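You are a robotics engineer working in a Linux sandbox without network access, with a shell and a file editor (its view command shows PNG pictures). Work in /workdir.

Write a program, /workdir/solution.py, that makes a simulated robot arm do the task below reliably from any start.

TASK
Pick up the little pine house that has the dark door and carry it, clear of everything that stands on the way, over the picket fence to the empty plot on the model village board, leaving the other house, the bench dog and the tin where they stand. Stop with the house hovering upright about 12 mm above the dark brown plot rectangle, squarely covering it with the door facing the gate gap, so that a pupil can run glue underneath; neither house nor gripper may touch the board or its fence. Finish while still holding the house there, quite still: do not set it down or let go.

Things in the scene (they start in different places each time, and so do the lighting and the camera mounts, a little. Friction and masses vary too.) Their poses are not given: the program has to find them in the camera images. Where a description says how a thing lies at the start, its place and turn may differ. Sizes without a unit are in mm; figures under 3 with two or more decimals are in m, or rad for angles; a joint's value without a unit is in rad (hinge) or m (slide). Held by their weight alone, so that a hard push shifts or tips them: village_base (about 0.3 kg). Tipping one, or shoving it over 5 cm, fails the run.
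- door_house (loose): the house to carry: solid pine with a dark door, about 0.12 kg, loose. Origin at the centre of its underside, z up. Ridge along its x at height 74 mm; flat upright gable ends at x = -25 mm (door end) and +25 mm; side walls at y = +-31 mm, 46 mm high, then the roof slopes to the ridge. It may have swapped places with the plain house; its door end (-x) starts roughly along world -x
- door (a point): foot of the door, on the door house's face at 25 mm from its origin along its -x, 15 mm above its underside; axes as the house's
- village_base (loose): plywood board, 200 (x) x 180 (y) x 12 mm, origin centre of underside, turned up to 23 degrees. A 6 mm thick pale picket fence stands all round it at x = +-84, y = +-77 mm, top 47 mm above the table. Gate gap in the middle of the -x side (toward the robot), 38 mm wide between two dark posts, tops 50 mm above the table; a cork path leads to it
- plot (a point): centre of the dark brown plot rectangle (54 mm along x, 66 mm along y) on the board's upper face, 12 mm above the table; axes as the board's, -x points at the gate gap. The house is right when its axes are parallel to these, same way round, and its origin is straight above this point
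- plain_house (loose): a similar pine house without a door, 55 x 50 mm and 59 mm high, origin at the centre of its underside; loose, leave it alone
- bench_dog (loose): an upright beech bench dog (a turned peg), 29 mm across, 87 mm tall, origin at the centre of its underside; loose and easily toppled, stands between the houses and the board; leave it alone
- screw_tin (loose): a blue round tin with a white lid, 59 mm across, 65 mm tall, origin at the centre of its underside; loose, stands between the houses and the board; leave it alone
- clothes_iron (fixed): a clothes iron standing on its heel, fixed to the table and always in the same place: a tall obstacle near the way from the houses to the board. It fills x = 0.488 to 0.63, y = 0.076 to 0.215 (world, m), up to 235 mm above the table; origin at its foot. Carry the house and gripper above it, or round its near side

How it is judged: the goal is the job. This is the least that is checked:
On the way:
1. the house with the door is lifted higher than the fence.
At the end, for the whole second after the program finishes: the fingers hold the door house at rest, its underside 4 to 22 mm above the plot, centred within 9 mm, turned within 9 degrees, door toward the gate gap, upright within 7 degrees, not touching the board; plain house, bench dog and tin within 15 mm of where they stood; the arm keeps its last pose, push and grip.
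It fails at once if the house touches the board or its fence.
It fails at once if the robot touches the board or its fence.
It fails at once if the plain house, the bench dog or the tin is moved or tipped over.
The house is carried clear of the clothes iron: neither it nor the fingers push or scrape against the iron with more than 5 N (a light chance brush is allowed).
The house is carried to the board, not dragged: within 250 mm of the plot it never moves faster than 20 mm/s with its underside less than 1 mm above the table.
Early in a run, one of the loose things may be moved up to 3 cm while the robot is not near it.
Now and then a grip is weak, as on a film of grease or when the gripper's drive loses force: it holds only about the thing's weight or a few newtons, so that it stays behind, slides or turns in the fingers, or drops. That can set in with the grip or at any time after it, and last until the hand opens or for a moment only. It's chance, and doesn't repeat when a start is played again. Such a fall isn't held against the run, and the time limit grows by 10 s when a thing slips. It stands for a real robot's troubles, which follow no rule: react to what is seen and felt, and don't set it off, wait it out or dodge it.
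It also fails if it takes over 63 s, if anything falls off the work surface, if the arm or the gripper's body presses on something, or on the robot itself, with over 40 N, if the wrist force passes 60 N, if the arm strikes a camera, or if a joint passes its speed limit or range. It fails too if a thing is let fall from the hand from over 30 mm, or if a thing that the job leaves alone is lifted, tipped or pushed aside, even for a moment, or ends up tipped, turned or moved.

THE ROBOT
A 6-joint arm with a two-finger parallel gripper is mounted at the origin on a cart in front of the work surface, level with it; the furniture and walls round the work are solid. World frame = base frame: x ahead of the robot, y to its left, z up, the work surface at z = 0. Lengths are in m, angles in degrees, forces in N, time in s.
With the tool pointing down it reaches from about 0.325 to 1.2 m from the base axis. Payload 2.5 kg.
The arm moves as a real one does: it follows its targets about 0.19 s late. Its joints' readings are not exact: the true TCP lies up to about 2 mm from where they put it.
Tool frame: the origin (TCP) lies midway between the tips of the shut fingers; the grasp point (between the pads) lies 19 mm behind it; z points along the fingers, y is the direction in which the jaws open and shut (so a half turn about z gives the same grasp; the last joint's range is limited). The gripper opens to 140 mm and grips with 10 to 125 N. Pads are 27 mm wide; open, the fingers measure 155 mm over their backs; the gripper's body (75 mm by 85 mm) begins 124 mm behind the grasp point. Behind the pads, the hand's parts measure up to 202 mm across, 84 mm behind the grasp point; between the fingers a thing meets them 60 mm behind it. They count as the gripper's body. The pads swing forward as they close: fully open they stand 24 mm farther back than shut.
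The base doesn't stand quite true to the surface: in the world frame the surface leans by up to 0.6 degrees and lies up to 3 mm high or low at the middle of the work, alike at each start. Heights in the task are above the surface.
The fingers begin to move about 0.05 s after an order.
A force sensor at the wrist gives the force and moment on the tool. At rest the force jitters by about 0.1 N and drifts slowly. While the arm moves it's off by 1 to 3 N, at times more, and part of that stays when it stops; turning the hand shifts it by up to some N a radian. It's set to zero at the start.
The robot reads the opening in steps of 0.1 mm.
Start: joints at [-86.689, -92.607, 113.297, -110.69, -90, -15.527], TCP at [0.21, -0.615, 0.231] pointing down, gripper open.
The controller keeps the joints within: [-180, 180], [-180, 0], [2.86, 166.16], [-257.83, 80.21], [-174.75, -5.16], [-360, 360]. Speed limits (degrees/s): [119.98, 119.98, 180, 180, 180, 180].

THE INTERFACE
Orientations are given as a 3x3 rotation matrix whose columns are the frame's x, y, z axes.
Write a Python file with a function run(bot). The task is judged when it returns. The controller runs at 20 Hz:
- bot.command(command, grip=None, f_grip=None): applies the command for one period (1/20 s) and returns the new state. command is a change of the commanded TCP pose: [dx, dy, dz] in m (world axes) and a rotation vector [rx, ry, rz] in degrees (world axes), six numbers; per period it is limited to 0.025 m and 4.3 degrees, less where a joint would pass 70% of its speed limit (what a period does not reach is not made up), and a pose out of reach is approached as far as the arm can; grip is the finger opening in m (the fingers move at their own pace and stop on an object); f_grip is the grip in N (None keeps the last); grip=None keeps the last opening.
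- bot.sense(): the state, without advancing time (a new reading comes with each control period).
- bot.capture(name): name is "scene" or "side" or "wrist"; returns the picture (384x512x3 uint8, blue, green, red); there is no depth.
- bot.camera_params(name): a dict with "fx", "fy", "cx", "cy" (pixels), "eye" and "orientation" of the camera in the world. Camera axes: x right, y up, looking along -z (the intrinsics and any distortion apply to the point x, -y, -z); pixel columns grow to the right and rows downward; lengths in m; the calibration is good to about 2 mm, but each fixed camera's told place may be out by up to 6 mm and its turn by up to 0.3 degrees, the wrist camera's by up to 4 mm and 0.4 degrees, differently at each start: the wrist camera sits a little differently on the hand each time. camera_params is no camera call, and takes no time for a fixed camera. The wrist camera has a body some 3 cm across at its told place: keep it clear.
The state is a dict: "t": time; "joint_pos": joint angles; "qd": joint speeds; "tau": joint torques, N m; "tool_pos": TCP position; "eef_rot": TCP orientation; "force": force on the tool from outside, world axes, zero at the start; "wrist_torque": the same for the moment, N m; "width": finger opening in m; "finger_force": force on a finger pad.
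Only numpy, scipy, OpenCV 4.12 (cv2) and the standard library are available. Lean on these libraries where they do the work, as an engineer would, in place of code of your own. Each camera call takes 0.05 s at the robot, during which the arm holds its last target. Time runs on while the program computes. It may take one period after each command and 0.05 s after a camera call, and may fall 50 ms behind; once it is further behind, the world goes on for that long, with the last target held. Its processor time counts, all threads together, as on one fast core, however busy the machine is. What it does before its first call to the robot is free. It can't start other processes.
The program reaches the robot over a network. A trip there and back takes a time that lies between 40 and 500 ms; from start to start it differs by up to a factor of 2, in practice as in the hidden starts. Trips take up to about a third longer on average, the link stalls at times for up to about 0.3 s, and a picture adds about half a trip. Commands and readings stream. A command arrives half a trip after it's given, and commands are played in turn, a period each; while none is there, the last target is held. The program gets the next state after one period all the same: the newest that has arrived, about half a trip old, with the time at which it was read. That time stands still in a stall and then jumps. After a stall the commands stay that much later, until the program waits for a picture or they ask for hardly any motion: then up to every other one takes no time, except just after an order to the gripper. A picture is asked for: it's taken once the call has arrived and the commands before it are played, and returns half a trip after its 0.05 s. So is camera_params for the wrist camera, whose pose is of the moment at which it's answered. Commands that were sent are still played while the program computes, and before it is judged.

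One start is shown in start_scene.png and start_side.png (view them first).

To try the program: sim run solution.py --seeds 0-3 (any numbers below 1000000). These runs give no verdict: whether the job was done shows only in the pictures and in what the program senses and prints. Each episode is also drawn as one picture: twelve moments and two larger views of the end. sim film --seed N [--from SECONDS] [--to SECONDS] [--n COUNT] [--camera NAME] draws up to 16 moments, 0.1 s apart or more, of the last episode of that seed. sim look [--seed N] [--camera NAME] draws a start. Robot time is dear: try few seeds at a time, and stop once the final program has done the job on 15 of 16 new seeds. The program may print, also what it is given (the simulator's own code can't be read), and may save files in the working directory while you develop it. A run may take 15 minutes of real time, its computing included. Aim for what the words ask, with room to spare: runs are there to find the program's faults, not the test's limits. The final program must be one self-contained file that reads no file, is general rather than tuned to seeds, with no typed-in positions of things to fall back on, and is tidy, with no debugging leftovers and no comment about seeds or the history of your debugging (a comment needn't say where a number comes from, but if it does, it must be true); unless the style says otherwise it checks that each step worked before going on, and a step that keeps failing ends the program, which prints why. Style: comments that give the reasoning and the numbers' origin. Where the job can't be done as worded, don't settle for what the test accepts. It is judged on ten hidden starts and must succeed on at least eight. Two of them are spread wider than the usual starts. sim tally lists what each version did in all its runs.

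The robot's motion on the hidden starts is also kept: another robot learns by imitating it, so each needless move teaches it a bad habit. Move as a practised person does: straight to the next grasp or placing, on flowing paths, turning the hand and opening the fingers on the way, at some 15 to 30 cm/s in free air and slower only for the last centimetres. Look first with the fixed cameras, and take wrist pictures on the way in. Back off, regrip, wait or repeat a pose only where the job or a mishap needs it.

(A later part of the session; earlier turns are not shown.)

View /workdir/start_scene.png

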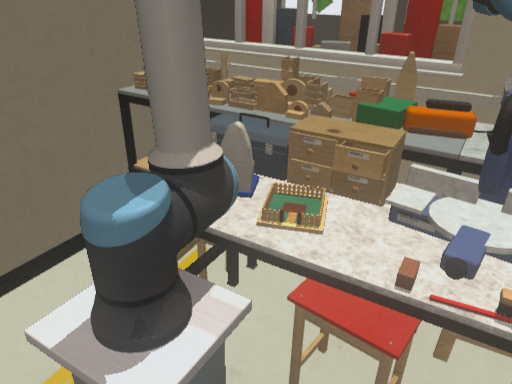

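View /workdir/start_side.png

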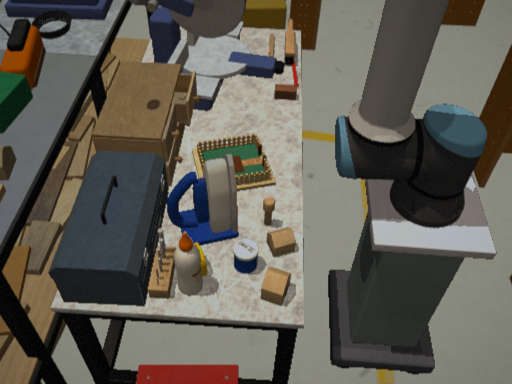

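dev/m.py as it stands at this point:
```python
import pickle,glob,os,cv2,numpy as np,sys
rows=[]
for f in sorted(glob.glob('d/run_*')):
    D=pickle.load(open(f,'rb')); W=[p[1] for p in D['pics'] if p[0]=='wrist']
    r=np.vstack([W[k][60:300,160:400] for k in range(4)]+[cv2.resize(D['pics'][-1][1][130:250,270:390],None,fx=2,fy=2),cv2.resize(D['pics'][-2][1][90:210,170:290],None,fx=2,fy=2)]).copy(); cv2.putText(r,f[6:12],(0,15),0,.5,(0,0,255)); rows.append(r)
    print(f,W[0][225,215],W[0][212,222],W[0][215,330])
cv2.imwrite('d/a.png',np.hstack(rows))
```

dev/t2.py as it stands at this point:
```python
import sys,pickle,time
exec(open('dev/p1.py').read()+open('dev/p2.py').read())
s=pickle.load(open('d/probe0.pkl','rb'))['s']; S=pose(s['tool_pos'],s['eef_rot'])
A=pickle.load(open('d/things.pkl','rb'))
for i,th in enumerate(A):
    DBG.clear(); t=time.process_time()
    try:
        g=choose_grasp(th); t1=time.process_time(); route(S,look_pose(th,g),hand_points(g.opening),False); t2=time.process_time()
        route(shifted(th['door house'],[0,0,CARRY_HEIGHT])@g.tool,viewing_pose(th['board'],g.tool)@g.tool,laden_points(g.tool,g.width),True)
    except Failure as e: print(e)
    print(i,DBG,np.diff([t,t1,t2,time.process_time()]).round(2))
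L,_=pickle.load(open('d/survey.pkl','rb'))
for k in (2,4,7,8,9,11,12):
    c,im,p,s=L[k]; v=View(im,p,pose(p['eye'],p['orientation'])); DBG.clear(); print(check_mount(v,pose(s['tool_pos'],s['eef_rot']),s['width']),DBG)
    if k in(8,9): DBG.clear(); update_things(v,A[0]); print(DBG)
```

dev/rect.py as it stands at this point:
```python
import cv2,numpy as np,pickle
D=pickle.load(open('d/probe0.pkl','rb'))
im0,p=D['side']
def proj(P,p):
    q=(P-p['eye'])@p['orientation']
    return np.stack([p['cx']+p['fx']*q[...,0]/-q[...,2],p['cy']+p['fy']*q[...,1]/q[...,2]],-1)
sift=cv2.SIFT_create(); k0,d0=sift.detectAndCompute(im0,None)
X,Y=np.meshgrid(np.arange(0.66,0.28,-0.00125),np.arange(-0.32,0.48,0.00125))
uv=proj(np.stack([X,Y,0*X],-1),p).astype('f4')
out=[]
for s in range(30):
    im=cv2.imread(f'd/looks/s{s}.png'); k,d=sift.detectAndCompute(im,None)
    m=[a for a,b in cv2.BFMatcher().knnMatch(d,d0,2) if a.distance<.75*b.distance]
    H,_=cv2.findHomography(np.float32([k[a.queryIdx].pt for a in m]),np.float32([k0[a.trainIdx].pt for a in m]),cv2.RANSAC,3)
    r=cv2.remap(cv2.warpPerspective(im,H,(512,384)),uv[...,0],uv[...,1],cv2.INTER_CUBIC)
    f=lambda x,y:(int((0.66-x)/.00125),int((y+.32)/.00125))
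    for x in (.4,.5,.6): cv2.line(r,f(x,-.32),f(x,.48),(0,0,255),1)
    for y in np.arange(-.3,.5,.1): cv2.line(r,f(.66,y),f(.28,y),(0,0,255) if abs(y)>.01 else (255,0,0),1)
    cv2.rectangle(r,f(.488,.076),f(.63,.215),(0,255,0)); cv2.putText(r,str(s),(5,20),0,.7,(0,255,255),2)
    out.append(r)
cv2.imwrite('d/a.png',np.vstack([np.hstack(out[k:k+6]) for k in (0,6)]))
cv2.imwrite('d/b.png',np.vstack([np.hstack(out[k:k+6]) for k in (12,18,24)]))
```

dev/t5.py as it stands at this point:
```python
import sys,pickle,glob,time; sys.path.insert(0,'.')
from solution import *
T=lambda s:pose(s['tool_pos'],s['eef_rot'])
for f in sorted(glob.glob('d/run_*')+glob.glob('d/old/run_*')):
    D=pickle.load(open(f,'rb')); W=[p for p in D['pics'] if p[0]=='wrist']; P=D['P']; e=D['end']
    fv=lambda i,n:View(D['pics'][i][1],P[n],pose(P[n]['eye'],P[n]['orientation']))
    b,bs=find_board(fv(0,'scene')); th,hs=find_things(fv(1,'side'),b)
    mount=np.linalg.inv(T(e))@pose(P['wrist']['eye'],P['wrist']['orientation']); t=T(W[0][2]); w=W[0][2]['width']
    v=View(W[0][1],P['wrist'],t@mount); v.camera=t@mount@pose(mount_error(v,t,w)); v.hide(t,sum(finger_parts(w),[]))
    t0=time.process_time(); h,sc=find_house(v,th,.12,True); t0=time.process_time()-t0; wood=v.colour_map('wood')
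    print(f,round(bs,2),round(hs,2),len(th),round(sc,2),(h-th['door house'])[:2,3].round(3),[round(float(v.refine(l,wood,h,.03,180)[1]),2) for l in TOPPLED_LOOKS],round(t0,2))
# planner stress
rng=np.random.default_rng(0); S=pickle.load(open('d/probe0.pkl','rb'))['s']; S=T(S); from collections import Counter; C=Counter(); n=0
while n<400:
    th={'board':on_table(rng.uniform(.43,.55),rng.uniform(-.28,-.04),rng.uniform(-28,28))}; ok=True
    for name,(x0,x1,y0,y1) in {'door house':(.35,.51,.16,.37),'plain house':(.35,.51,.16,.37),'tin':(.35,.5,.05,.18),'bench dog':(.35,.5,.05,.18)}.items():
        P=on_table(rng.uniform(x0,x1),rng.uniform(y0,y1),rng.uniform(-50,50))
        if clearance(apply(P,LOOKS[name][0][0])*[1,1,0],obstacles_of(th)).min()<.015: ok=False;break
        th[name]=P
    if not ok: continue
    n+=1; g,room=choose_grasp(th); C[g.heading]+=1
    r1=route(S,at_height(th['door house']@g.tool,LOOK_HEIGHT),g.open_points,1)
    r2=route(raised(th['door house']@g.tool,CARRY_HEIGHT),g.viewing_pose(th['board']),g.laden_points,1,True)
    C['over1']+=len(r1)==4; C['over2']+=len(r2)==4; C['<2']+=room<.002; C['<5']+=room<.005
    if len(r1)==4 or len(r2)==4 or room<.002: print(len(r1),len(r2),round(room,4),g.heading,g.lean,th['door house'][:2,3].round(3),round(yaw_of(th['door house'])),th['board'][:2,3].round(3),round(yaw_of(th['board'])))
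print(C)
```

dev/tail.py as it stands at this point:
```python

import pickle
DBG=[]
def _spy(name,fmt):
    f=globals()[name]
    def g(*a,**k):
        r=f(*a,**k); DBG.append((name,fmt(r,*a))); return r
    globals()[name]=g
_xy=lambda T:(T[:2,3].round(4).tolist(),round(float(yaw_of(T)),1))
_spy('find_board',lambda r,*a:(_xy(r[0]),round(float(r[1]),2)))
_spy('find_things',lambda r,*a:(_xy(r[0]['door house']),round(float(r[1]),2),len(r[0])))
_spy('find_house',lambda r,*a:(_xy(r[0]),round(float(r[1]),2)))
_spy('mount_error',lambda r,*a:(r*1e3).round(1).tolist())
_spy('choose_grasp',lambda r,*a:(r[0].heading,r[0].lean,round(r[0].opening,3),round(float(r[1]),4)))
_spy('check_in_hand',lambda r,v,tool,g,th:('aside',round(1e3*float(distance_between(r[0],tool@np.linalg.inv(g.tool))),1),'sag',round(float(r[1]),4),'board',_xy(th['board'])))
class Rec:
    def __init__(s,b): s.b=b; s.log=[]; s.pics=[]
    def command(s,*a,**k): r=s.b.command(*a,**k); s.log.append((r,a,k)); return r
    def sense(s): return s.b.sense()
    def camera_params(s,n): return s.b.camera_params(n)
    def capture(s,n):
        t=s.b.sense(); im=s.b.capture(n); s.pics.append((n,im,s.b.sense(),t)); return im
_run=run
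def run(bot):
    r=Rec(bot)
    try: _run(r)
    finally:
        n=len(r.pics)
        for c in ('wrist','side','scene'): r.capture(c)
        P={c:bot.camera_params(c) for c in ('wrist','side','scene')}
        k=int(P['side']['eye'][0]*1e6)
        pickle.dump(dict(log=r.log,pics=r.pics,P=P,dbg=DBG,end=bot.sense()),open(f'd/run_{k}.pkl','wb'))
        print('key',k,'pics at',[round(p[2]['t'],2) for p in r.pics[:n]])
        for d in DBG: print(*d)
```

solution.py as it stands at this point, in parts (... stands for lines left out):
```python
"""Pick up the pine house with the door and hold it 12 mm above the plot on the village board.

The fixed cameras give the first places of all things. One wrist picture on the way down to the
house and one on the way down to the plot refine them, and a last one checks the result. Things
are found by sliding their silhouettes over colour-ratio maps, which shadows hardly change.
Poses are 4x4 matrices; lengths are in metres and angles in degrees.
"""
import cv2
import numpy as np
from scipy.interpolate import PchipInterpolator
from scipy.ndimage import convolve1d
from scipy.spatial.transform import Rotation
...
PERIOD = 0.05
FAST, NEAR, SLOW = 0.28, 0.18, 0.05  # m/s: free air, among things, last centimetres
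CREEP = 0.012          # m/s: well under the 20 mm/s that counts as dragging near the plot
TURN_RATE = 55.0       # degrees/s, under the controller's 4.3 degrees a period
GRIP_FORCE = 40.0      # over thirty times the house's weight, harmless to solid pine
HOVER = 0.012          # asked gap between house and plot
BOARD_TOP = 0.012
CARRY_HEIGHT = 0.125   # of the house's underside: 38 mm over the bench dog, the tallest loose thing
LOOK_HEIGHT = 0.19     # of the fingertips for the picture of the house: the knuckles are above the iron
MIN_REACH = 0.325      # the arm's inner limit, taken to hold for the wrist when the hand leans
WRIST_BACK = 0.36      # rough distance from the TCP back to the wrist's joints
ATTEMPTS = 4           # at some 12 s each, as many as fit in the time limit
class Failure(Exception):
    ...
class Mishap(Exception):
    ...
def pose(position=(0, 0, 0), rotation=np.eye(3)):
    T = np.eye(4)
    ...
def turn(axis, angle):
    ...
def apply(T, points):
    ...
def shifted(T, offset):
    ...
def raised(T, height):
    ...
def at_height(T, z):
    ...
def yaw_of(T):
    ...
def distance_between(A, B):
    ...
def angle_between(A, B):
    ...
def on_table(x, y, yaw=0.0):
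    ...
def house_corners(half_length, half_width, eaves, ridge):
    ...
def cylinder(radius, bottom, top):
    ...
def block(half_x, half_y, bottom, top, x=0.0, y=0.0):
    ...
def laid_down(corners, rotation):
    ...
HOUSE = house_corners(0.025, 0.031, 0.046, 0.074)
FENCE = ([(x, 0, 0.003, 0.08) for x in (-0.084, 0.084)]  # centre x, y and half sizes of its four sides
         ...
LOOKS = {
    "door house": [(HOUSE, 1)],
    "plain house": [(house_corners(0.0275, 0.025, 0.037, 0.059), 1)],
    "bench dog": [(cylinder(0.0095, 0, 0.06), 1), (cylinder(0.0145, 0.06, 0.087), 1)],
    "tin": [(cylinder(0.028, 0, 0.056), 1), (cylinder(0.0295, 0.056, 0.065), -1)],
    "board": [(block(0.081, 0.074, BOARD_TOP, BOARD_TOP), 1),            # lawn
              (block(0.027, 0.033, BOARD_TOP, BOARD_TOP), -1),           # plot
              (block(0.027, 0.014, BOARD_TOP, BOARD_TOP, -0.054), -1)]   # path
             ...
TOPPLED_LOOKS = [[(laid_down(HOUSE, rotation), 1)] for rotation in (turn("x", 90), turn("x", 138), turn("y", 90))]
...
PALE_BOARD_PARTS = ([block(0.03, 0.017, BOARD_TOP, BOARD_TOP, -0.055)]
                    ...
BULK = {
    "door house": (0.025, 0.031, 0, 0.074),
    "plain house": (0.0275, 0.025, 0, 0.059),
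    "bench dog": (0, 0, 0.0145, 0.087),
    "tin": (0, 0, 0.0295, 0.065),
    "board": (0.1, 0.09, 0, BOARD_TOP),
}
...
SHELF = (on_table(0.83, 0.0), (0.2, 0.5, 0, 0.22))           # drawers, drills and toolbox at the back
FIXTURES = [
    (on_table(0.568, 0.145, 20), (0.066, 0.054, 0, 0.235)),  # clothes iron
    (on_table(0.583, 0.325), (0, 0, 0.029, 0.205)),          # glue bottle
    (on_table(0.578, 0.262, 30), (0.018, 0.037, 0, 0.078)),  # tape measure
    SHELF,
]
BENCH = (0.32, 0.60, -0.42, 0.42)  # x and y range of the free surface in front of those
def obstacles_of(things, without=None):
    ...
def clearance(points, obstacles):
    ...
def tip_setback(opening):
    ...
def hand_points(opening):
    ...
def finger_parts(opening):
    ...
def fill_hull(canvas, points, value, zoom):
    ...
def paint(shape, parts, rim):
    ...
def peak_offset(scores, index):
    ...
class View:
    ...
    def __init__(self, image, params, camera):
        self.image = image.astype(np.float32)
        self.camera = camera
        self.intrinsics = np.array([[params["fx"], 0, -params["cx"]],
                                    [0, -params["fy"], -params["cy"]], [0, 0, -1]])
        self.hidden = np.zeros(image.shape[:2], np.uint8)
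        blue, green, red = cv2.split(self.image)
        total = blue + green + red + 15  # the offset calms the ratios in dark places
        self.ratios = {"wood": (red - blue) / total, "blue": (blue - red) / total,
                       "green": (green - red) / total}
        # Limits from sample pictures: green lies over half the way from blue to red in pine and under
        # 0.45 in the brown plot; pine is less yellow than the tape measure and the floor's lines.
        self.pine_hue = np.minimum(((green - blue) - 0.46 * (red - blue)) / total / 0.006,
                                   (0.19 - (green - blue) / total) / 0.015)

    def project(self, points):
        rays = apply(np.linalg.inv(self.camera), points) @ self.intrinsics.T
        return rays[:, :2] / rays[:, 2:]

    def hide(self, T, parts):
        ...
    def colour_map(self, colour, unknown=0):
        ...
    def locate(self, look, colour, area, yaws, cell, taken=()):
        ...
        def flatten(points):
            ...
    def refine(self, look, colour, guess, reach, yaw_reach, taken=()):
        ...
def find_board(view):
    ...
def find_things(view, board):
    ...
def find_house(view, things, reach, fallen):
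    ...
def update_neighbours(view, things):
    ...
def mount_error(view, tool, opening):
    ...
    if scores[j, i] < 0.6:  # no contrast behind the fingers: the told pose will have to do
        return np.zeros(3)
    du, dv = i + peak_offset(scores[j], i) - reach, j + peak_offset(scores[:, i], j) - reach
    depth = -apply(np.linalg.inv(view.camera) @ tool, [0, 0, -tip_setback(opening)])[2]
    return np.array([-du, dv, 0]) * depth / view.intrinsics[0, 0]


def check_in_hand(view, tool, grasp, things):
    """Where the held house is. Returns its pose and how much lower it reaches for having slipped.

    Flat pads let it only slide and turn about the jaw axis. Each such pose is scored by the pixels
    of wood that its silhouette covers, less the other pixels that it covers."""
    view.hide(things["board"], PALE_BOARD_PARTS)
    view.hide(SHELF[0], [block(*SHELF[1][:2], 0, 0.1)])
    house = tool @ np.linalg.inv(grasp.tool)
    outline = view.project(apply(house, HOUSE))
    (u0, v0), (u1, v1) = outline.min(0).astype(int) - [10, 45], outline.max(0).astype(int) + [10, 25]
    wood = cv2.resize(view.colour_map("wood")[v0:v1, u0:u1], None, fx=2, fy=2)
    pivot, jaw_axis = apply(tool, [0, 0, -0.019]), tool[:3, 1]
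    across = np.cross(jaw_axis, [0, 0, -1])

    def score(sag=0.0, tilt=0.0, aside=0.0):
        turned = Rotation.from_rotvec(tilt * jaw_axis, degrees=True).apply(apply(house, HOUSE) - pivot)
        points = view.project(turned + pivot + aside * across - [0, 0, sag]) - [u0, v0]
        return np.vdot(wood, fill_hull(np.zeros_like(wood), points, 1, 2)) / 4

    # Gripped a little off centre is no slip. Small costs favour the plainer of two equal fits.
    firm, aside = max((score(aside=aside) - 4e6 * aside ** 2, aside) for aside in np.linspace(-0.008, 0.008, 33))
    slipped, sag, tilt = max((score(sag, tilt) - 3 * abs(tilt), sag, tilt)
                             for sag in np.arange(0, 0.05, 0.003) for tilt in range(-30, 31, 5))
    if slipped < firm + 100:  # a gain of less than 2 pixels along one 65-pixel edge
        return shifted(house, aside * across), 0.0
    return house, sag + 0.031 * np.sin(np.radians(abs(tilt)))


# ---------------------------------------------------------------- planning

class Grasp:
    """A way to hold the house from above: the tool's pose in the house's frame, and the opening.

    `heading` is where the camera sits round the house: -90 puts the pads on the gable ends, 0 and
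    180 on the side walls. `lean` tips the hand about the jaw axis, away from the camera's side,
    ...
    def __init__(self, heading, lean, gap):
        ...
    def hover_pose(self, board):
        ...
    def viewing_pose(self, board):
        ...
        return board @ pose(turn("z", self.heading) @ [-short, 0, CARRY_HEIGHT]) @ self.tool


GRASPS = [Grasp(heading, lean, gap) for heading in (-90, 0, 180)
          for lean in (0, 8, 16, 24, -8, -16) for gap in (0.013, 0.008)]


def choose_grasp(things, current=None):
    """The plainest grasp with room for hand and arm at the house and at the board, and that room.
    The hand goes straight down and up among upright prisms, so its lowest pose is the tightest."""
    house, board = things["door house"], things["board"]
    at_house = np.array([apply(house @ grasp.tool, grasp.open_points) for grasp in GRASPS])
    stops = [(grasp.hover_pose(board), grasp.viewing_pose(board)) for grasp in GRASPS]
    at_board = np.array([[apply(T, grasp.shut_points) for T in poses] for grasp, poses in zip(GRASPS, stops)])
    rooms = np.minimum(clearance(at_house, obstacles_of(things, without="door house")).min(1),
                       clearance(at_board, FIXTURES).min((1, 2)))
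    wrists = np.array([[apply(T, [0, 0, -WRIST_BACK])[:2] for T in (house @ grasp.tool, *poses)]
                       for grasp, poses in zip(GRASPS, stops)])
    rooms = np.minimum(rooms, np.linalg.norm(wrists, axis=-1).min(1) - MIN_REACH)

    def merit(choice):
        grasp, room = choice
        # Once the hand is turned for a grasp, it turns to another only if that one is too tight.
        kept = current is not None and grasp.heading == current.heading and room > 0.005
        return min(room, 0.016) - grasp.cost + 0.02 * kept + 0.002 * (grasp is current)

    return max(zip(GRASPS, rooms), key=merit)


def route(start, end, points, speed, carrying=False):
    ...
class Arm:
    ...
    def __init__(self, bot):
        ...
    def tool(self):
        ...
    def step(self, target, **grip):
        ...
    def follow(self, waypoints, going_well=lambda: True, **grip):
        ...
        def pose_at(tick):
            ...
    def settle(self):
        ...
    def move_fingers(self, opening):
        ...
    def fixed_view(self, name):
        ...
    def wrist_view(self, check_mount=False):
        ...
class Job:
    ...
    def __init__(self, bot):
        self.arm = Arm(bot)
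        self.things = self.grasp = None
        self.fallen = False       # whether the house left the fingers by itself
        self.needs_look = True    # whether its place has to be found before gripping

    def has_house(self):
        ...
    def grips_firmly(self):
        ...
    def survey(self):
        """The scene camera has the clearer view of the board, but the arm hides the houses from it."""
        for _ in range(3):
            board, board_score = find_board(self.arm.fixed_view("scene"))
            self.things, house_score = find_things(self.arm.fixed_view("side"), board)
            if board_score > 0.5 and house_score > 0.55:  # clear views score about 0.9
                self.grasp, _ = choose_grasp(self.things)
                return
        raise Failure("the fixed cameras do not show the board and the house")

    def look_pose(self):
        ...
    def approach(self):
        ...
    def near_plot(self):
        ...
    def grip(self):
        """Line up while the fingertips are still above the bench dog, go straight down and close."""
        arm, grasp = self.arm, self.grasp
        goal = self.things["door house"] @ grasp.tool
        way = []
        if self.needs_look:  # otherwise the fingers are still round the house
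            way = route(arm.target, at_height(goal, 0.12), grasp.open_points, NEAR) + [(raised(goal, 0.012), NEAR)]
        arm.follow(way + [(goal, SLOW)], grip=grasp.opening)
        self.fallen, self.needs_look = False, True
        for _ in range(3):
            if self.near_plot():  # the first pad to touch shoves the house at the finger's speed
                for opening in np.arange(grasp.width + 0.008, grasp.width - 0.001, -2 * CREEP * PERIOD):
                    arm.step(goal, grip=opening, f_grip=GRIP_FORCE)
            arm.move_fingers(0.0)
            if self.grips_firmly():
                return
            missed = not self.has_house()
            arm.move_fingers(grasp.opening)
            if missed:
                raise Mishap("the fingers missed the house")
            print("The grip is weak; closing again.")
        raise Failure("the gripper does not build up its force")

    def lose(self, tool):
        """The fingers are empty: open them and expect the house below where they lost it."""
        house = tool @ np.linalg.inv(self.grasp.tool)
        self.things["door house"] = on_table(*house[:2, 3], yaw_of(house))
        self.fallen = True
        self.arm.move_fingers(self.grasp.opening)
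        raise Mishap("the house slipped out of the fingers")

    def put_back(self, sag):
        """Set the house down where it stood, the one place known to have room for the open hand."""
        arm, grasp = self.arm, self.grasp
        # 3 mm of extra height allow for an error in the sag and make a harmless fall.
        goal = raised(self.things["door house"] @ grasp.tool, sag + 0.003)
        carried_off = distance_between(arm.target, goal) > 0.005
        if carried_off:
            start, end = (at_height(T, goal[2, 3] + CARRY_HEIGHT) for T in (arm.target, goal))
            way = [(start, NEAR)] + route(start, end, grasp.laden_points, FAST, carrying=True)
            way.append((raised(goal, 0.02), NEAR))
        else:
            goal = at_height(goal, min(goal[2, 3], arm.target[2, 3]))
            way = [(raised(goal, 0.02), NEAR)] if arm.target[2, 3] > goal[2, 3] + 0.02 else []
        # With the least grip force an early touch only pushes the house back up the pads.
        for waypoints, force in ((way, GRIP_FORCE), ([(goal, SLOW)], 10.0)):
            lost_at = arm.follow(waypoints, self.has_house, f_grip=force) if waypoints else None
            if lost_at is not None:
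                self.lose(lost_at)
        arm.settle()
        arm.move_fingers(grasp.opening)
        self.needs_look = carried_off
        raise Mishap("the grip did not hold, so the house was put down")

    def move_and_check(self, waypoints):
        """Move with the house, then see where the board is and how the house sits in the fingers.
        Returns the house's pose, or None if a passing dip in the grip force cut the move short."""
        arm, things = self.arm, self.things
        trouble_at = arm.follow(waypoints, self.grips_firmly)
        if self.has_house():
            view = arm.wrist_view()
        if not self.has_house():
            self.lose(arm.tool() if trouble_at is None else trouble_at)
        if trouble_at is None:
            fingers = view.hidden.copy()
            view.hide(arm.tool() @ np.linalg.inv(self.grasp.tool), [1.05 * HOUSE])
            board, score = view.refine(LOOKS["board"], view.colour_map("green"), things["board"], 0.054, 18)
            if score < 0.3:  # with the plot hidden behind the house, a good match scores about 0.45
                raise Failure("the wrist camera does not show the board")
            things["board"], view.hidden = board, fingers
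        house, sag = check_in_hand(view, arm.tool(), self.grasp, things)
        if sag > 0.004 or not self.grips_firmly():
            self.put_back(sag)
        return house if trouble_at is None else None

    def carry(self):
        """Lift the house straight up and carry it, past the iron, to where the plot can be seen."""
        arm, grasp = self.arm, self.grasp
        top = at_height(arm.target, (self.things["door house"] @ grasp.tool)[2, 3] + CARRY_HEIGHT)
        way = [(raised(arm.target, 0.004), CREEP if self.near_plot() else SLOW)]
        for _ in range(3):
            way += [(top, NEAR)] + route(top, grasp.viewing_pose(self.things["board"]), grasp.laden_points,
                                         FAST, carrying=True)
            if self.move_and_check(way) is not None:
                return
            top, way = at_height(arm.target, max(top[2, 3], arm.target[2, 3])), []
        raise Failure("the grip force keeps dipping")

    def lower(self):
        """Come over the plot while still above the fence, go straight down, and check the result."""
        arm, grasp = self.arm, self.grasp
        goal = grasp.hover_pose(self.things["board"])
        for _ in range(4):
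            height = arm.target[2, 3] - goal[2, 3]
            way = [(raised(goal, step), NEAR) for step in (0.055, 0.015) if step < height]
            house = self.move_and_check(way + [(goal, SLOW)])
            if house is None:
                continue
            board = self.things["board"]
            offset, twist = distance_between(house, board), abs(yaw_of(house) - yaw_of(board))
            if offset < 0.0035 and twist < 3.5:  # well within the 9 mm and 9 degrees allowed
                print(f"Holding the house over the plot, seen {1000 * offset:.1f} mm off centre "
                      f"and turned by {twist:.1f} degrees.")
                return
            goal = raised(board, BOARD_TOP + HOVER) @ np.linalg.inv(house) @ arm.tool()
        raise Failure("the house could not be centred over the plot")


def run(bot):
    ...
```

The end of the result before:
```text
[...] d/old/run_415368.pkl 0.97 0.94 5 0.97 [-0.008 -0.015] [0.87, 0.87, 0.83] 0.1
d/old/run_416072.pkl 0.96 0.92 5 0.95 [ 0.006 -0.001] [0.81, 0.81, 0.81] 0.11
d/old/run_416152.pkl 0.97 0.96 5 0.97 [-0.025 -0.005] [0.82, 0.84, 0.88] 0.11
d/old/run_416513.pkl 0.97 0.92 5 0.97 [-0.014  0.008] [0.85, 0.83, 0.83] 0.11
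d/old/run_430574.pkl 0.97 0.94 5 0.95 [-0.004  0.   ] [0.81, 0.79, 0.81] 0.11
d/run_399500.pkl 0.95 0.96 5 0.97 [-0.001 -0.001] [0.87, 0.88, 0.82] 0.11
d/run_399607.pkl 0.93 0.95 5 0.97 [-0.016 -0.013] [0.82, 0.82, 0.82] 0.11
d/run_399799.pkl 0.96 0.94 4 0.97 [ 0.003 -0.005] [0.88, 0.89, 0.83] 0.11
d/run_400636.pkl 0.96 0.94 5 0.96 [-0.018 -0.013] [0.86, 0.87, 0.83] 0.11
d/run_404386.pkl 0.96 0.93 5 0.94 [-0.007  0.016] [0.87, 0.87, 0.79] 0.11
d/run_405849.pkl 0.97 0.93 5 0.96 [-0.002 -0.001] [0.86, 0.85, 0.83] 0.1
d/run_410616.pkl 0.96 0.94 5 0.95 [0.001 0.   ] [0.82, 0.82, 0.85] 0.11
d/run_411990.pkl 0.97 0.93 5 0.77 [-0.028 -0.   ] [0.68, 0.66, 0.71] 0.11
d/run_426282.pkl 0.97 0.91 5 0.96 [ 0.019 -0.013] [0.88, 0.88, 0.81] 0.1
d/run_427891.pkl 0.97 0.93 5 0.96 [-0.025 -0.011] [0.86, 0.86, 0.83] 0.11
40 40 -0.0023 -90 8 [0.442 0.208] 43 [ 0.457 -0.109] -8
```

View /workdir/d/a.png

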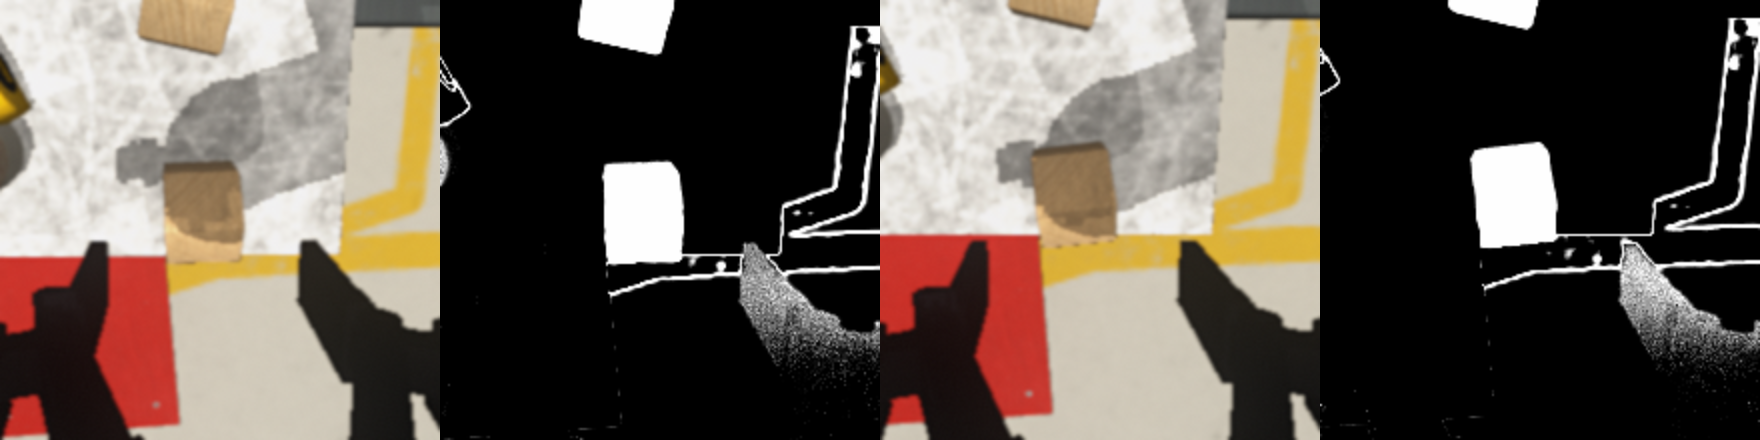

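```bash
cd /workdir; python3 - <<'E'
s=open('solution.py').read()
def rep(a,b):
    global s
    assert s.count(a)==1,a
    s=s.replace(a,b)
rep("(0.19 - (green","(0.18 - (green")
rep('''        rays = apply(np.linalg.inv(self.camera), points) @ self.intrinsics.T
''','''        local = apply(np.linalg.inv(self.camera), points)
        local[:, 2] = np.minimum(local[:, 2], -0.01)  # points behind the camera go far out on their own side
        rays = local @ self.intrinsics.T
''')
open('solution.py','w').write(s)
E
cat > dev/t6.py <<'E'
import sys,pickle,glob,copy; sys.path.insert(0,'.')
from solution import *
T=lambda s:pose(s['tool_pos'],s['eef_rot']); out=[]
for f in sorted(glob.glob('d/run_*')):
    if '404386' in f: continue
    D=pickle.load(open(f,'rb')); W=[p for p in D['pics'] if p[0]=='wrist']; P=D['P']; e=D['end']
    c=[d[1] for d in D['dbg'] if d[0]=='choose_grasp'][-1]; g=[x for x in GRASPS if (x.heading,x.lean,round(x.opening,3))==c[:3]][0]
    b=[d[1][5] for d in D['dbg'] if d[0]=='check_in_hand'][-1]; board=on_table(*b[0],b[1])
    mount=np.linalg.inv(T(e))@pose(P['wrist']['eye'],P['wrist']['orientation']); t=T(W[0][2])
    mount=mount@pose(mount_error(View(W[0][1],P['wrist'],t@mount),t,W[0][2]['width'])); col=[]; res=[]
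    for k in (-3,-2):
        r=[]
        for s in (0,.004,.006,.009,.015):
            t=T(W[k][2]); v=View(W[k][1],P['wrist'],t@mount); v.hide(t,sum(finger_parts(W[k][2]['width']),[]))
            g2=copy.copy(g); g2.tool=raised(g.tool,-s); r.append(round(check_in_hand(v,t,g2,{'board':board})[1]*1e3))
        res.append(r); im=W[k][1].copy(); im[v.hidden>0]=im[v.hidden>0]//2+np.uint8([100,0,100]); col.append(im[60:330,170:370])
    sv=View(D['pics'][-1][1],P['scene'],pose(P['scene']['eye'],P['scene']['orientation'])); bs,_=sv.refine(LOOKS['board'],sv.colour_map('green'),board,.03,6)
    im=cv2.resize(D['pics'][-1][1],None,fx=5,fy=5,interpolation=cv2.INTER_CUBIC); pts=(sv.project(apply(raised(bs,.024),HOUSE))+.5)*5
    cv2.polylines(im,[cv2.convexHull(pts.astype(np.int32))],True,(0,0,255)); u,w=pts.mean(0).astype(int); col.append(im[w-100:w+140,u-100:u+100])
    print(f,c,res); out.append(np.vstack(col))
cv2.imwrite('d/a.png',np.hstack(out))
E
python3 dev/t6.py
cat > dev/t7.py <<'E'
import sys,pickle; sys.path.insert(0,'.')
from solution import *
D=pickle.load(open('d/probe0.pkl','rb')); im0,p=D['side']; A=pickle.load(open('d/things.pkl','rb'))
sift=cv2.SIFT_create(); k0,d0=sift.detectAndCompute(im0,None)
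for s in range(30):
    im=cv2.imread(f'd/looks/s{s}.png'); k,d=sift.detectAndCompute(im,None)
    m=[a for a,b in cv2.BFMatcher().knnMatch(d,d0,2) if a.distance<.75*b.distance]
    H,_=cv2.findHomography(np.float32([k[a.queryIdx].pt for a in m]),np.float32([k0[a.trainIdx].pt for a in m]),cv2.RANSAC,3)
    th,hs=find_things(View(cv2.warpPerspective(im,H,(512,384)),p,pose(p['eye'],p['orientation'])),A[s]['board'])
    print((s,round(float(hs),2),len(th),round(1e3*max(distance_between(th[n],A[s][n]) for n in th if n in A[s])),round(angle_between(th['door house'],A[s]['door house']))),end=' ')
E
python3 dev/t7.py
```

View /workdir/d/a.png

```text
d/run_399500.pkl (-90, 0, 0.076, 0.0414) [[0, 9, 9, 12, 18], [0, 0, 9, 12, 18]]
d/run_399607.pkl (-90, 16, 0.076, 0.0192) [[0, 6, 9, 12, 18], [0, 6, 6, 15, 15]]
d/run_399799.pkl (-90, 0, 0.076, 0.0278) [[0, 6, 6, 9, 15], [0, 0, 0, 9, 15]]
d/run_400636.pkl (-90, 0, 0.076, 0.037) [[0, 9, 12, 15, 21], [0, 9, 9, 12, 18]]
d/run_405849.pkl (-90, 8, 0.076, 0.0218) [[0, 9, 9, 12, 18], [0, 0, 0, 15, 21]]
d/run_410616.pkl (0, 0, 0.088, 0.0171) [[0, 0, 6, 9, 15], [0, 0, 6, 9, 15]]
d/run_411990.pkl (0, 0, 0.088, 0.0189) [[0, 6, 6, 9, 15], [0, 0, 6, 9, 15]]
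d/run_426282.pkl (-90, -16, 0.076, 0.0166) [[0, 6, 12, 15, 21], [0, 0, 0, 0, 15]]
d/run_427891.pkl (-90, 0, 0.076, 0.026) [[0, 6, 9, 12, 18], [0, 6, 9, 12, 18]]
(0, 0.93, 5, 0, 0) (1, 0.94, 5, 0, 1) (2, 0.93, 5, 0, 1) (3, 0.91, 5, 0, 1) (4, 0.92, 5, 0, 0) (5, 0.9, 5, 0, 1) (6, 0.92, 5, 0, 0) (7, 0.94, 5, 0, 0) (8, 0.91, 5, 1, 0) (9, 0.91, 5, 1, 2) (10, 0.91, 5, 0, 1) (11, 0.91, 5, 0, 0) (12, 0.92, 5, 0, 0) (13, 0.92, 5, 0, 1) (14, 0.93, 5, 0, 1) (15, 0.91, 5, 0, 0) (16, 0.93, 5, 0, 0) (17, 0.92, 5, 24, 0) (18, 0.91, 5, 0, 0) (19, 0.95, 5, 0, 0) (20, 0.94, 5, 0, 0) (21, 0.91, 5, 0, 0) (22, 0.89, 5, 0, 0) (23, 0.94, 5, 0, 0) (24, 0.84, 5, 0, 0) (25, 0.92, 4, 0, 0) (26, 0.92, 5, 1, 0) (27, 0.93, 5, 0, 0) (28, 0.94, 5, 1, 0) (29, 0.8, 5, 0, 0)
```

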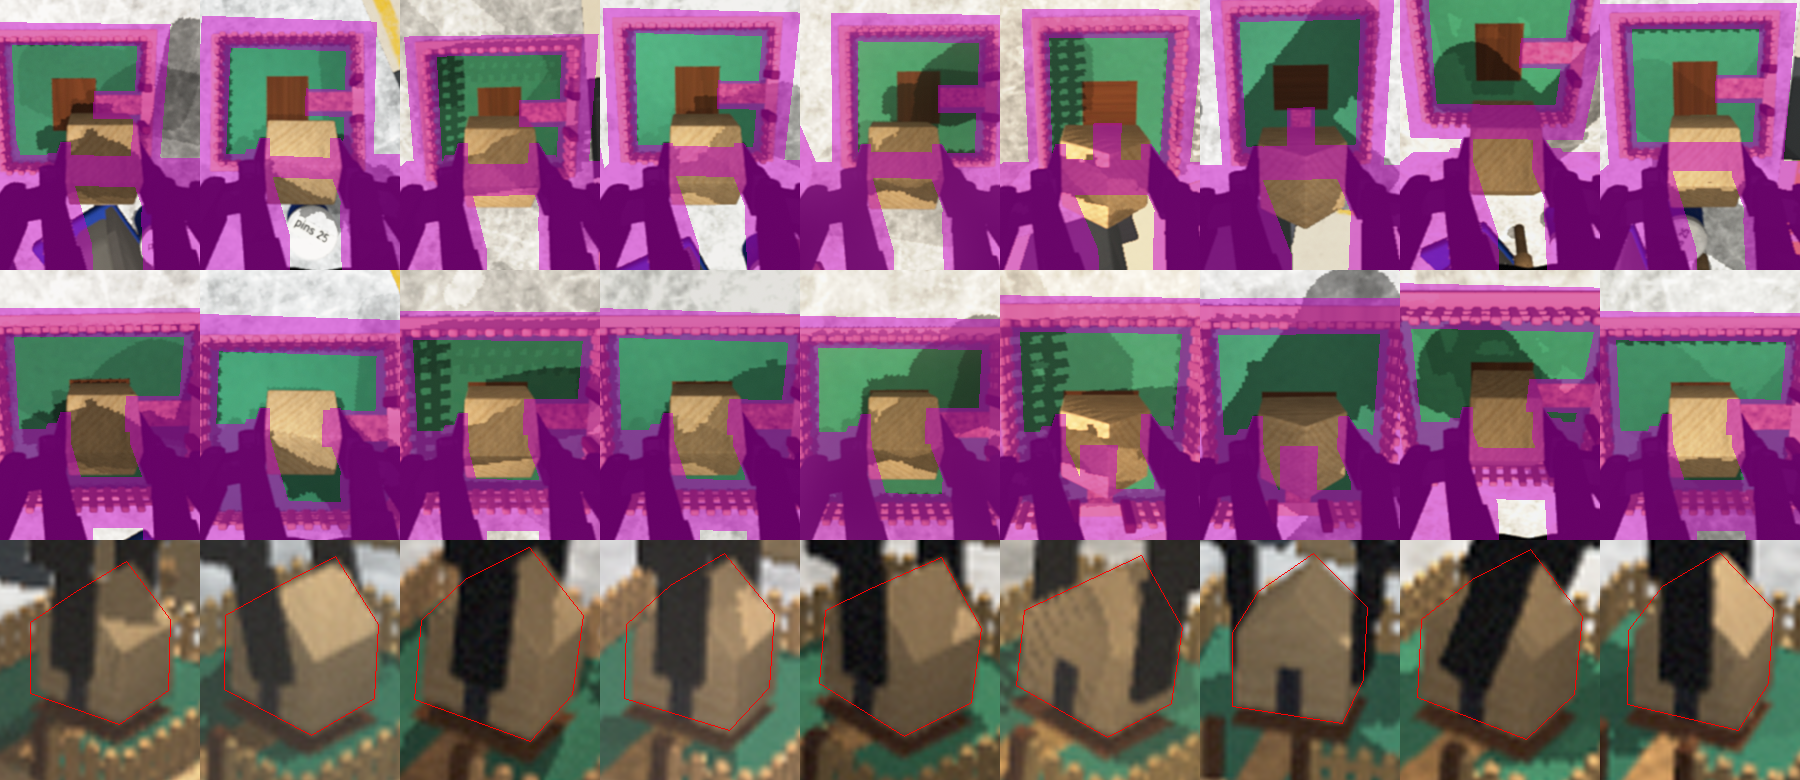

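```bash
cd /workdir; cat > dev/t8.py <<'E'
import sys,pickle,glob,copy
src=open('solution.py').read().replace("    if slipped < firm","    M.append((round(slipped-firm),round(aside*1e3,1),round(sag*1e3),tilt))\n    if slipped < firm"); M=[]; exec(src)
T=lambda s:pose(s['tool_pos'],s['eef_rot']); out=[]
def gap(im,v,t,w):
    # inner edges of the pads, a few rows below the tips
    r=[]
    for side in (-1,1):
        u,vv=v.project(apply(t,[[.0135,side*w/2,-tip_setback(w)]]))[0]; u0=int(round(u)); row=im[int(vv)+3:int(vv)+7,u0-4:u0+5].astype(float).mean((0,2))
        f=(row-row.min())/(row.max()-row.min()); n=f.sum()
        r.append((u0+4.5-n if side<0 else u0-4.5+n)-u)
    return np.round(r,1),round((r[1]-r[0])/(w*289/.228)*228,1)
for f in sorted(glob.glob('d/run_*')+glob.glob('d/old/run_*')):
    if '404386' in f: continue
    D=pickle.load(open(f,'rb')); W=[p for p in D['pics'] if p[0]=='wrist']; P=D['P']; e=D['end']
    if 'old' in f:
        c=[d for d in D['dbg'] if d[0]=='grasp'][-1][1]; g=Grasp(*c); board=np.array([d for d in D['dbg'] if d[0]=='goal'][0][1])
    else:
        c=[d[1] for d in D['dbg'] if d[0]=='choose_grasp'][-1]; g=[x for x in GRASPS if (x.heading,x.lean,round(x.opening,3))==c[:3]][0]
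        b=[d[1][5] for d in D['dbg'] if d[0]=='check_in_hand'][-1]; board=on_table(*b[0],b[1])
    mount=np.linalg.inv(T(e))@pose(P['wrist']['eye'],P['wrist']['orientation']); t=T(W[0][2])
    me=mount_error(View(W[0][1],P['wrist'],t@mount),t,W[0][2]['width']); mount=mount@pose(me); M.clear()
    gp=gap(W[0][1],View(W[0][1],P['wrist'],t@mount),t,W[0][2]['width'])
    for k in (-3,-2):
        t=T(W[k][2]); v=View(W[k][1],P['wrist'],t@mount); v.hide(t,sum(finger_parts(W[k][2]['width']),[]))
        check_in_hand(v,t,g,{'board':board})
    print(f[-10:],c[:2],(me*1e3).round(1),gp,str(M).replace('np.float64',''))
E
python3 dev/t8.py
```

```text
402865.pkl (-90, 16) [-1.3  2.1  0. ] (array([-0. ,  0.4]), np.float64(1.3)) [(-16, (-1.0), 0, 0), (-40, (-0.5), 0, 0)]
404032.pkl (-90, 0) [-1.4  0.2  0. ] (array([-0. , -0.2]), np.float64(-0.4)) [(72, (-2.5), 0, -5), (12, (-3.5), 0, -5)]
407820.pkl (180, 0) [ 0. -2.  0.] (array([-0.5,  1.3]), np.float64(3.6)) [(-30, (-1.0), 6, -5), (-78, (-1.0), 0, 0)]
415368.pkl (-90, 0) [2.4 0.7 0. ] (array([0.3, 0.2]), np.float64(-0.2)) [(-179, (-5.5), 0, -10), (39, (-5.0), 3, -10)]
416072.pkl (180, 0) [-1.2 -1.7  0. ] (array([-0.5,  0.4]), np.float64(1.9)) [(-25, (-0.5), 6, -5), (-49, (-0.5), 0, 0)]
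416152.pkl (0, 0) [-0.9 -1.   0. ] (array([ 0.2, -0.1]), np.float64(-0.6)) [(-233, (-2.0), 0, -5), (-85, (-1.5), 0, 0)]
416513.pkl (-90, 16) [-2.5 -0.8  0. ] (array([-0.2,  0.3]), np.float64(1.3)) [(-117, (-1.5), 6, -20), (-165, (-2.0), 6, -20)]
430574.pkl (0, 24) [-1.2  0.7  0. ] (array([ 0.1, -0. ]), np.float64(-0.2)) [(0, (0.0), 0, 0), (0, (0.0), 0, 0)]
399500.pkl (-90, 0) [ 0.1 -0.3  0. ] (array([-0.2, -0.1]), np.float64(0.3)) [(19, (2.0), 3, 0), (32, (1.5), 3, 0)]
399607.pkl (-90, 16) [ 0.9 -3.2  0. ] (array([ 0.1, -0.3]), np.float64(-1.0)) [(22, (0.0), 3, 0), (0, (0.0), 0, 0)]
399799.pkl (-90, 0) [2.  1.1 0. ] (array([-0.2,  0.1]), np.float64(0.7)) [(0, (0.0), 0, 0), (0, (0.0), 0, 0)]
400636.pkl (-90, 0) [-2.1  0.5  0. ] (array([-1. ,  0.8]), np.float64(4.1)) [(86, (2.0), 6, 0), (54, (2.0), 3, 0)]
405849.pkl (-90, 8) [-0.4  1.8  0. ] (array([ 0.2, -0.1]), np.float64(-0.7)) [(28, (1.0), 3, 0), (-55, (1.5), 3, 0)]
410616.pkl (0, 0) [-1.8  1.4  0. ] (array([-1.8,  0.2]), np.float64(4.2)) [(-6, (-0.5), 0, 0), (0, (0.0), 0, 0)]
411990.pkl (0, 0) [0.4 3.1 0. ] (array([-0.2, -0. ]), np.float64(0.5)) [(-6, (0.5), 0, 0), (0, (0.0), 0, 0)]
426282.pkl (-90, -16) [-1.6 -4.   0. ] (array([ 0.3, -0.2]), np.float64(-1.2)) [(-1, (0.5), 3, -5), (0, (0.0), 0, 0)]
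427891.pkl (-90, 0) [-1.3  1.5  0. ] (array([-0.6, -0. ]), np.float64(1.4)) [(60, (1.0), 3, 0), (-12, (0.5), 3, 0)]
```

```bash
cd /workdir; python3 - <<'E'
s=open('solution.py').read()
def rep(a,b):
    global s
    assert s.count(a)==1,a
    s=s.replace(a,b)
a=s.index("def check_in_hand"); b=s.index("# ---------------------------------------------------------------- planning")
s=s[:a]+'''class HeldHouse:
    """Scores poses of the house between the fingers in a wrist picture: the pixels of wood that its
    silhouette covers, less the other pixels that it covers. Wooden things behind count as unknown.
    Flat pads let the house only slide (`sag` down, `aside` across) and `tilt` about the jaw axis."""

    def __init__(self, view, tool, house, things):
        view.hide(things["board"], PALE_BOARD_PARTS)
        view.hide(SHELF[0], [block(*SHELF[1][:2], 0, 0.1)])
        for name in things.keys() & {"plain house", "bench dog"}:
            view.hide(things[name], [part for part, _ in LOOKS[name]])
        outline = view.project(apply(house, HOUSE))
        self.corner = outline.min(0).astype(int) - [10, 45]  # a sinking house moves up the picture
        (u0, v0), (u1, v1) = self.corner, outline.max(0).astype(int) + [10, 25]
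        self.wood = cv2.resize(view.colour_map("wood")[v0:v1, u0:u1], None, fx=2, fy=2)
        self.view, self.house = view, house
        self.pivot, self.jaw_axis = apply(tool, [0, 0, -0.019]), tool[:3, 1]
        self.across = np.cross(self.jaw_axis, [0, 0, -1])

    def score(self, sag, aside, tilt=0):
        spin = Rotation.from_rotvec(tilt * self.jaw_axis, degrees=True)
        corners = spin.apply(apply(self.house, HOUSE) - self.pivot) + self.pivot + aside * self.across - [0, 0, sag]
        silhouette = fill_hull(np.zeros_like(self.wood), self.view.project(corners) - self.corner, 1, 2)
        return np.vdot(self.wood, silhouette) / 4

    def first_fit(self):
        """The pose of the house just gripped, and the pose that it seems to have. It still stands,
        so any sag is the camera's error of depth. Small costs favour the plainer of equal fits."""
        _, sag, aside = max((self.score(sag, aside) - 2e6 * (sag ** 2 + aside ** 2), sag, aside)
                            for sag in np.linspace(-0.006, 0.006, 13) for aside in np.linspace(-0.008, 0.008, 33))
        house = shifted(self.house, aside * self.across)
        return house, raised(house, -sag)

    def slip(self):
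        """How much lower the house reaches for having slipped; 0 if it has not."""
        firm = max(self.score(sag, aside) for sag in (-0.002, 0, 0.002) for aside in (-0.001, 0, 0.001))
        slipped, sag, tilt = max((self.score(sag, 0, tilt) - 3 * abs(tilt), sag, tilt)
                                 for sag in np.arange(0, 0.05, 0.002) for tilt in range(-30, 31, 5))
        if slipped < firm + 100:  # a gain of less than 1.5 pixels along one 65-pixel edge
            return 0.0
        return sag + 0.031 * np.sin(np.radians(abs(tilt)))


'''+s[b:]
rep('''        self.things = self.grasp = None
''','''        self.things = self.grasp = None
        self.held = self.seen = None  # the gripped house in the tool frame, and as the wrist camera sees it
''')
rep('''        self.fallen = False       # whether''','''        self.fallen = False           # whether''')
rep('''        self.needs_look = True    # whether''','''        self.needs_look = True        # whether''')
rep('''            if self.grips_firmly():
                return
            missed''','''            if self.grips_firmly():
                view, tool = arm.wrist_view(), arm.tool()
                poses = HeldHouse(view, tool, tool @ np.linalg.inv(grasp.tool), self.things).first_fit()
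                self.held, self.seen = np.linalg.inv(tool) @ np.array(poses)
                return
            missed''')
rep('''Line up while the fingertips are still above the bench dog, go straight down and close."""''','''Line up while the fingertips are still above the bench dog, go straight down, close, and
        note how the house sits in the fingers."""''')
rep('''        house = tool @ np.linalg.inv(self.grasp.tool)
        self.things''','''        house = tool @ self.held
        self.things''')
rep("Returns the house's pose, or None if a passing dip in the grip force cut the move short.","Returns False if a passing dip in the grip force cut the move short.")
rep("view.hide(arm.tool() @ np.linalg.inv(self.grasp.tool), [1.05 * HOUSE])","view.hide(arm.tool() @ self.seen, [1.05 * HOUSE])")
rep('''        house, sag = check_in_hand(view, arm.tool(), self.grasp, things)
        if sag > 0.004 or''','''        sag = HeldHouse(view, arm.tool(), arm.tool() @ self.seen, things).slip()
        if sag > 0 or''')
rep("        return house if trouble_at is None else None","        return trouble_at is None")
rep("if self.move_and_check(way) is not None:","if self.move_and_check(way):")
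a=s.index("        arm, grasp = self.arm, self.grasp\n        goal = grasp.hover_pose"); b=s.index("            offset, twist")
s=s[:a]+'''        arm = self.arm
        for _ in range(4):
            goal = raised(self.things["board"], BOARD_TOP + HOVER) @ np.linalg.inv(self.held)
            height = arm.target[2, 3] - goal[2, 3]
            way = [(raised(goal, step), NEAR) for step in (0.055, 0.015) if step < height]
            if not self.move_and_check(way + [(goal, SLOW)]):
                continue
            house, board = arm.tool() @ self.held, self.things["board"]
'''+s[b:]
rep('''            goal = raised(board, BOARD_TOP + HOVER) @ np.linalg.inv(house) @ arm.tool()
''','')
rep("One wrist picture on the way down to the\nhouse and one on the way down to the plot refine them, and a last one checks the result. Things\nare found by sliding their silhouettes over colour-ratio maps, which shadows hardly change.",
"Wrist pictures on the way down to the house\nand to the plot refine them; one more at each place checks the grip and the result. Things are\nfound by sliding their silhouettes over colour-ratio maps, which shadows hardly change.")
open('solution.py','w').write(s)
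t=open('dev/tail.py').read()
a=t.index("_spy('check_in_hand'"); b=t.index("class Rec")
t=t[:a]+'''_ff,_sl=HeldHouse.first_fit,HeldHouse.slip
def ff(s):
    r=_ff(s); DBG.append(('first_fit',((r[1]-s.house)[:3,3]*1e3).round(1).tolist())); return r
def sl(s):
    r=_sl(s); firm=max(s.score(a,b) for a in (-.002,0,.002) for b in (-.001,0,.001))
    DBG.append(('slip',round(float(r),4),'margin',round(max(s.score(a,0,t)-3*abs(t) for a in np.arange(0,.02,.002) for t in range(-30,31,5))-firm))); return r
HeldHouse.first_fit,HeldHouse.slip=ff,sl
'''+t[b:]
open('dev/tail.py','w').write(t)
E
mkdir d/old2; mv d/run_* d/old2
for ms in slide:4 lowdrop:8; do m=${ms%:*}; (cat solution.py dev/tail.py; echo "MODE='$m'"; cat dev/inj.py; [ $m = lowdrop ] && echo "Job.near_plot=lambda s:True") > dev/i_$m.py; sim run dev/i_$m.py --seeds ${ms#*:}; done
cat solution.py dev/tail.py > dev/a.py; sim run dev/a.py --seeds 6,21,29,102 | grep -v drawn
```

```text
seed 4: ran (28.22 s, 0.52 s of it while the program computed)
  peaks (forces smoothed over 0.04 s; joint_speed as a share of its limit): {'wrist_N': 12.56, 'joint_speed': 0.41}
  printed:
    inject slide at 9.7333 [0.41024506 0.11042196 0.14442031]
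    Mishap: the grip did not hold, so the house was put down.
    Holding the house over the plot, seen 0.4 mm off centre and turned by 1.0 degrees.
    key 404386 pics at [0.28, 0.51, 5.3, 7.53, 11.22, 17.48, 19.72, 23.41, 24.6, 26.03]
    find_board (([0.4887, -0.1798], -19.8), 0.96)
    find_things (([0.4378, 0.3408], 3.6), 0.93, 5)
    choose_grasp (-90, 0, 0.076, 0.0461)
    mount_error [-0.7, -2.4, 0.0]
    find_house (([0.4293, 0.3569], 3.0), 0.93)
    choose_grasp (-90, 0, 0.076, 0.0561)
    first_fit [-0.0, 0.5, -5.0]
    slip 0.014 margin 462
    mount_error [0.0, 0.2, 0.0]
    find_house (([0.4292, 0.3568], 3.8), 0.96)
    choose_grasp (-90, 0, 0.076, 0.0562)
    first_fit [-0.0, 0.5, -4.0]
    slip 0.0 margin 0
    slip 0.0 margin 6
    slip 0.0 margin 30
seed 4 drawn, picture: /workdir/pics/film_26_4.png
1 run
seed 8: ran (20.88 s, 0.47 s of it while the program computed)
  peaks (forces smoothed over 0.04 s; joint_speed as a share of its limit): {'wrist_N': 5.86, 'joint_speed': 0.4}
  printed:
    inject lowdrop at 8.125 [0.40643213 0.22454769 0.02835882]
    Mishap: the house slipped out of the fingers.
    Holding the house over the plot, seen 1.0 mm off centre and turned by 0.5 degrees.
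    key 426266 pics at [0.26, 0.5, 4.84, 7.38, 11.3, 13.94, 17.02, 18.78]
    find_board (([0.474, -0.0975], 12.2), 0.97)
    find_things (([0.3883, 0.2088], -5.3), 0.94, 5)
    choose_grasp (-90, 0, 0.076, 0.023)
    mount_error [0.8, 0.8, 0.0]
    find_house (([0.4067, 0.2246], -5.2), 0.96)
    choose_grasp (-90, 0, 0.076, 0.0082)
    first_fit [-0.0, -0.5, 0.0]
    mount_error [-0.9, -0.2, 0.0]
    find_house (([0.3989, 0.2223], -3.7), 0.96)
    choose_grasp (-90, 0, 0.076, 0.0163)
    first_fit [0.0, 0.0, -1.0]
    slip 0.0 margin -25
    slip 0.0 margin -30
seed 8 drawn, picture: /workdir/pics/film_27_8.png
1 run
seed 6: ran (13.35 s, 0.27 s of it while the program computed)
  peaks (forces smoothed over 0.04 s; joint_speed as a share of its limit): {'wrist_N': 13.13, 'joint_speed': 0.39}
  printed:
    Holding the house over the plot, seen 0.8 mm off centre and turned by 1.5 degrees.
    key 400636 pics at [0.23, 0.4, 4.67, 6.87, 9.65, 11.33]
    find_board (([0.502, -0.1199], -5.9), 0.96)
    find_things (([0.402, 0.2142], 7.1), 0.94, 5)
    choose_grasp (-90, 0, 0.076, 0.0331)
    mount_error [-2.1, 0.5, 0.0]
    find_house (([0.3842, 0.2014], 8.3), 0.95)
    choose_grasp (-90, 0, 0.076, 0.0371)
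    first_fit [-0.1, 0.5, -2.0]
    slip 0.0 margin 0
    slip 0.0 margin 0
seed 21: ran (14.83 s, 0.39 s of it while the program computed)
  peaks (forces smoothed over 0.04 s; joint_speed as a share of its limit): {'wrist_N': 18.67, 'joint_speed': 0.47}
  printed:
    Holding the house over the plot, seen 1.0 mm off centre and turned by 0.6 degrees.
    key 416072 pics at [0.22, 0.38, 4.6, 8.12, 11.25, 12.82]
    find_board (([0.5324, -0.0853], -19.2), 0.96)
    find_things (([0.4457, 0.224], -37.5), 0.92, 5)
    choose_grasp (-90, 24, 0.076, 0.0043)
    mount_error [-1.2, -1.7, 0.0]
    find_house (([0.4519, 0.2228], -38.6), 0.96)
    choose_grasp (180, 0, 0.078, 0.0133)
    first_fit [0.8, -0.6, -2.0]
    slip 0.0 margin -4
    slip 0.0 margin 0
seed 29: ran (14.8 s, 0.33 s of it while the program computed)
  peaks (forces smoothed over 0.04 s; joint_speed as a share of its limit): {'wrist_N': 15.51, 'joint_speed': 0.4}
  printed:
    Holding the house over the plot, seen 0.9 mm off centre and turned by 1.1 degrees.
    key 426108 pics at [0.32, 0.62, 5.0, 7.31, 10.72, 12.5]
    find_board (([0.4763, -0.1679], -11.3), 0.97)
    find_things (([0.3867, 0.2691], 3.2), 0.79, 5)
    choose_grasp (-90, 0, 0.076, 0.0513)
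    mount_error [-1.3, 1.6, 0.0]
    find_house (([0.4161, 0.2592], 6.5), 0.96)
    choose_grasp (-90, 0, 0.076, 0.0333)
    first_fit [-0.1, 0.5, -3.0]
    slip 0.0 margin -3
    slip 0.0 margin 0
seed 102: ran (14.58 s, 0.37 s of it while the program computed)
  peaks (forces smoothed over 0.04 s; joint_speed as a share of its limit): {'wrist_N': 12.96, 'joint_speed': 0.4}
  printed:
    Holding the house over the plot, seen 0.5 mm off centre and turned by 0.8 degrees.
    key 433995 pics at [0.24, 0.48, 5.12, 7.34, 10.85, 12.51]
    find_board (([0.5189, -0.1602], -9.9), 0.95)
    find_things (([0.4431, 0.334], 26.0), 0.95, 5)
    choose_grasp (-90, 0, 0.076, 0.0391)
    mount_error [-0.3, -3.1, 0.0]
    find_house (([0.4222, 0.338], 26.5), 0.95)
    choose_grasp (-90, 0, 0.076, 0.0338)
    first_fit [-0.4, 0.9, -5.0]
    slip 0.0 margin -16
    slip 0.0 margin -7
4 run
```

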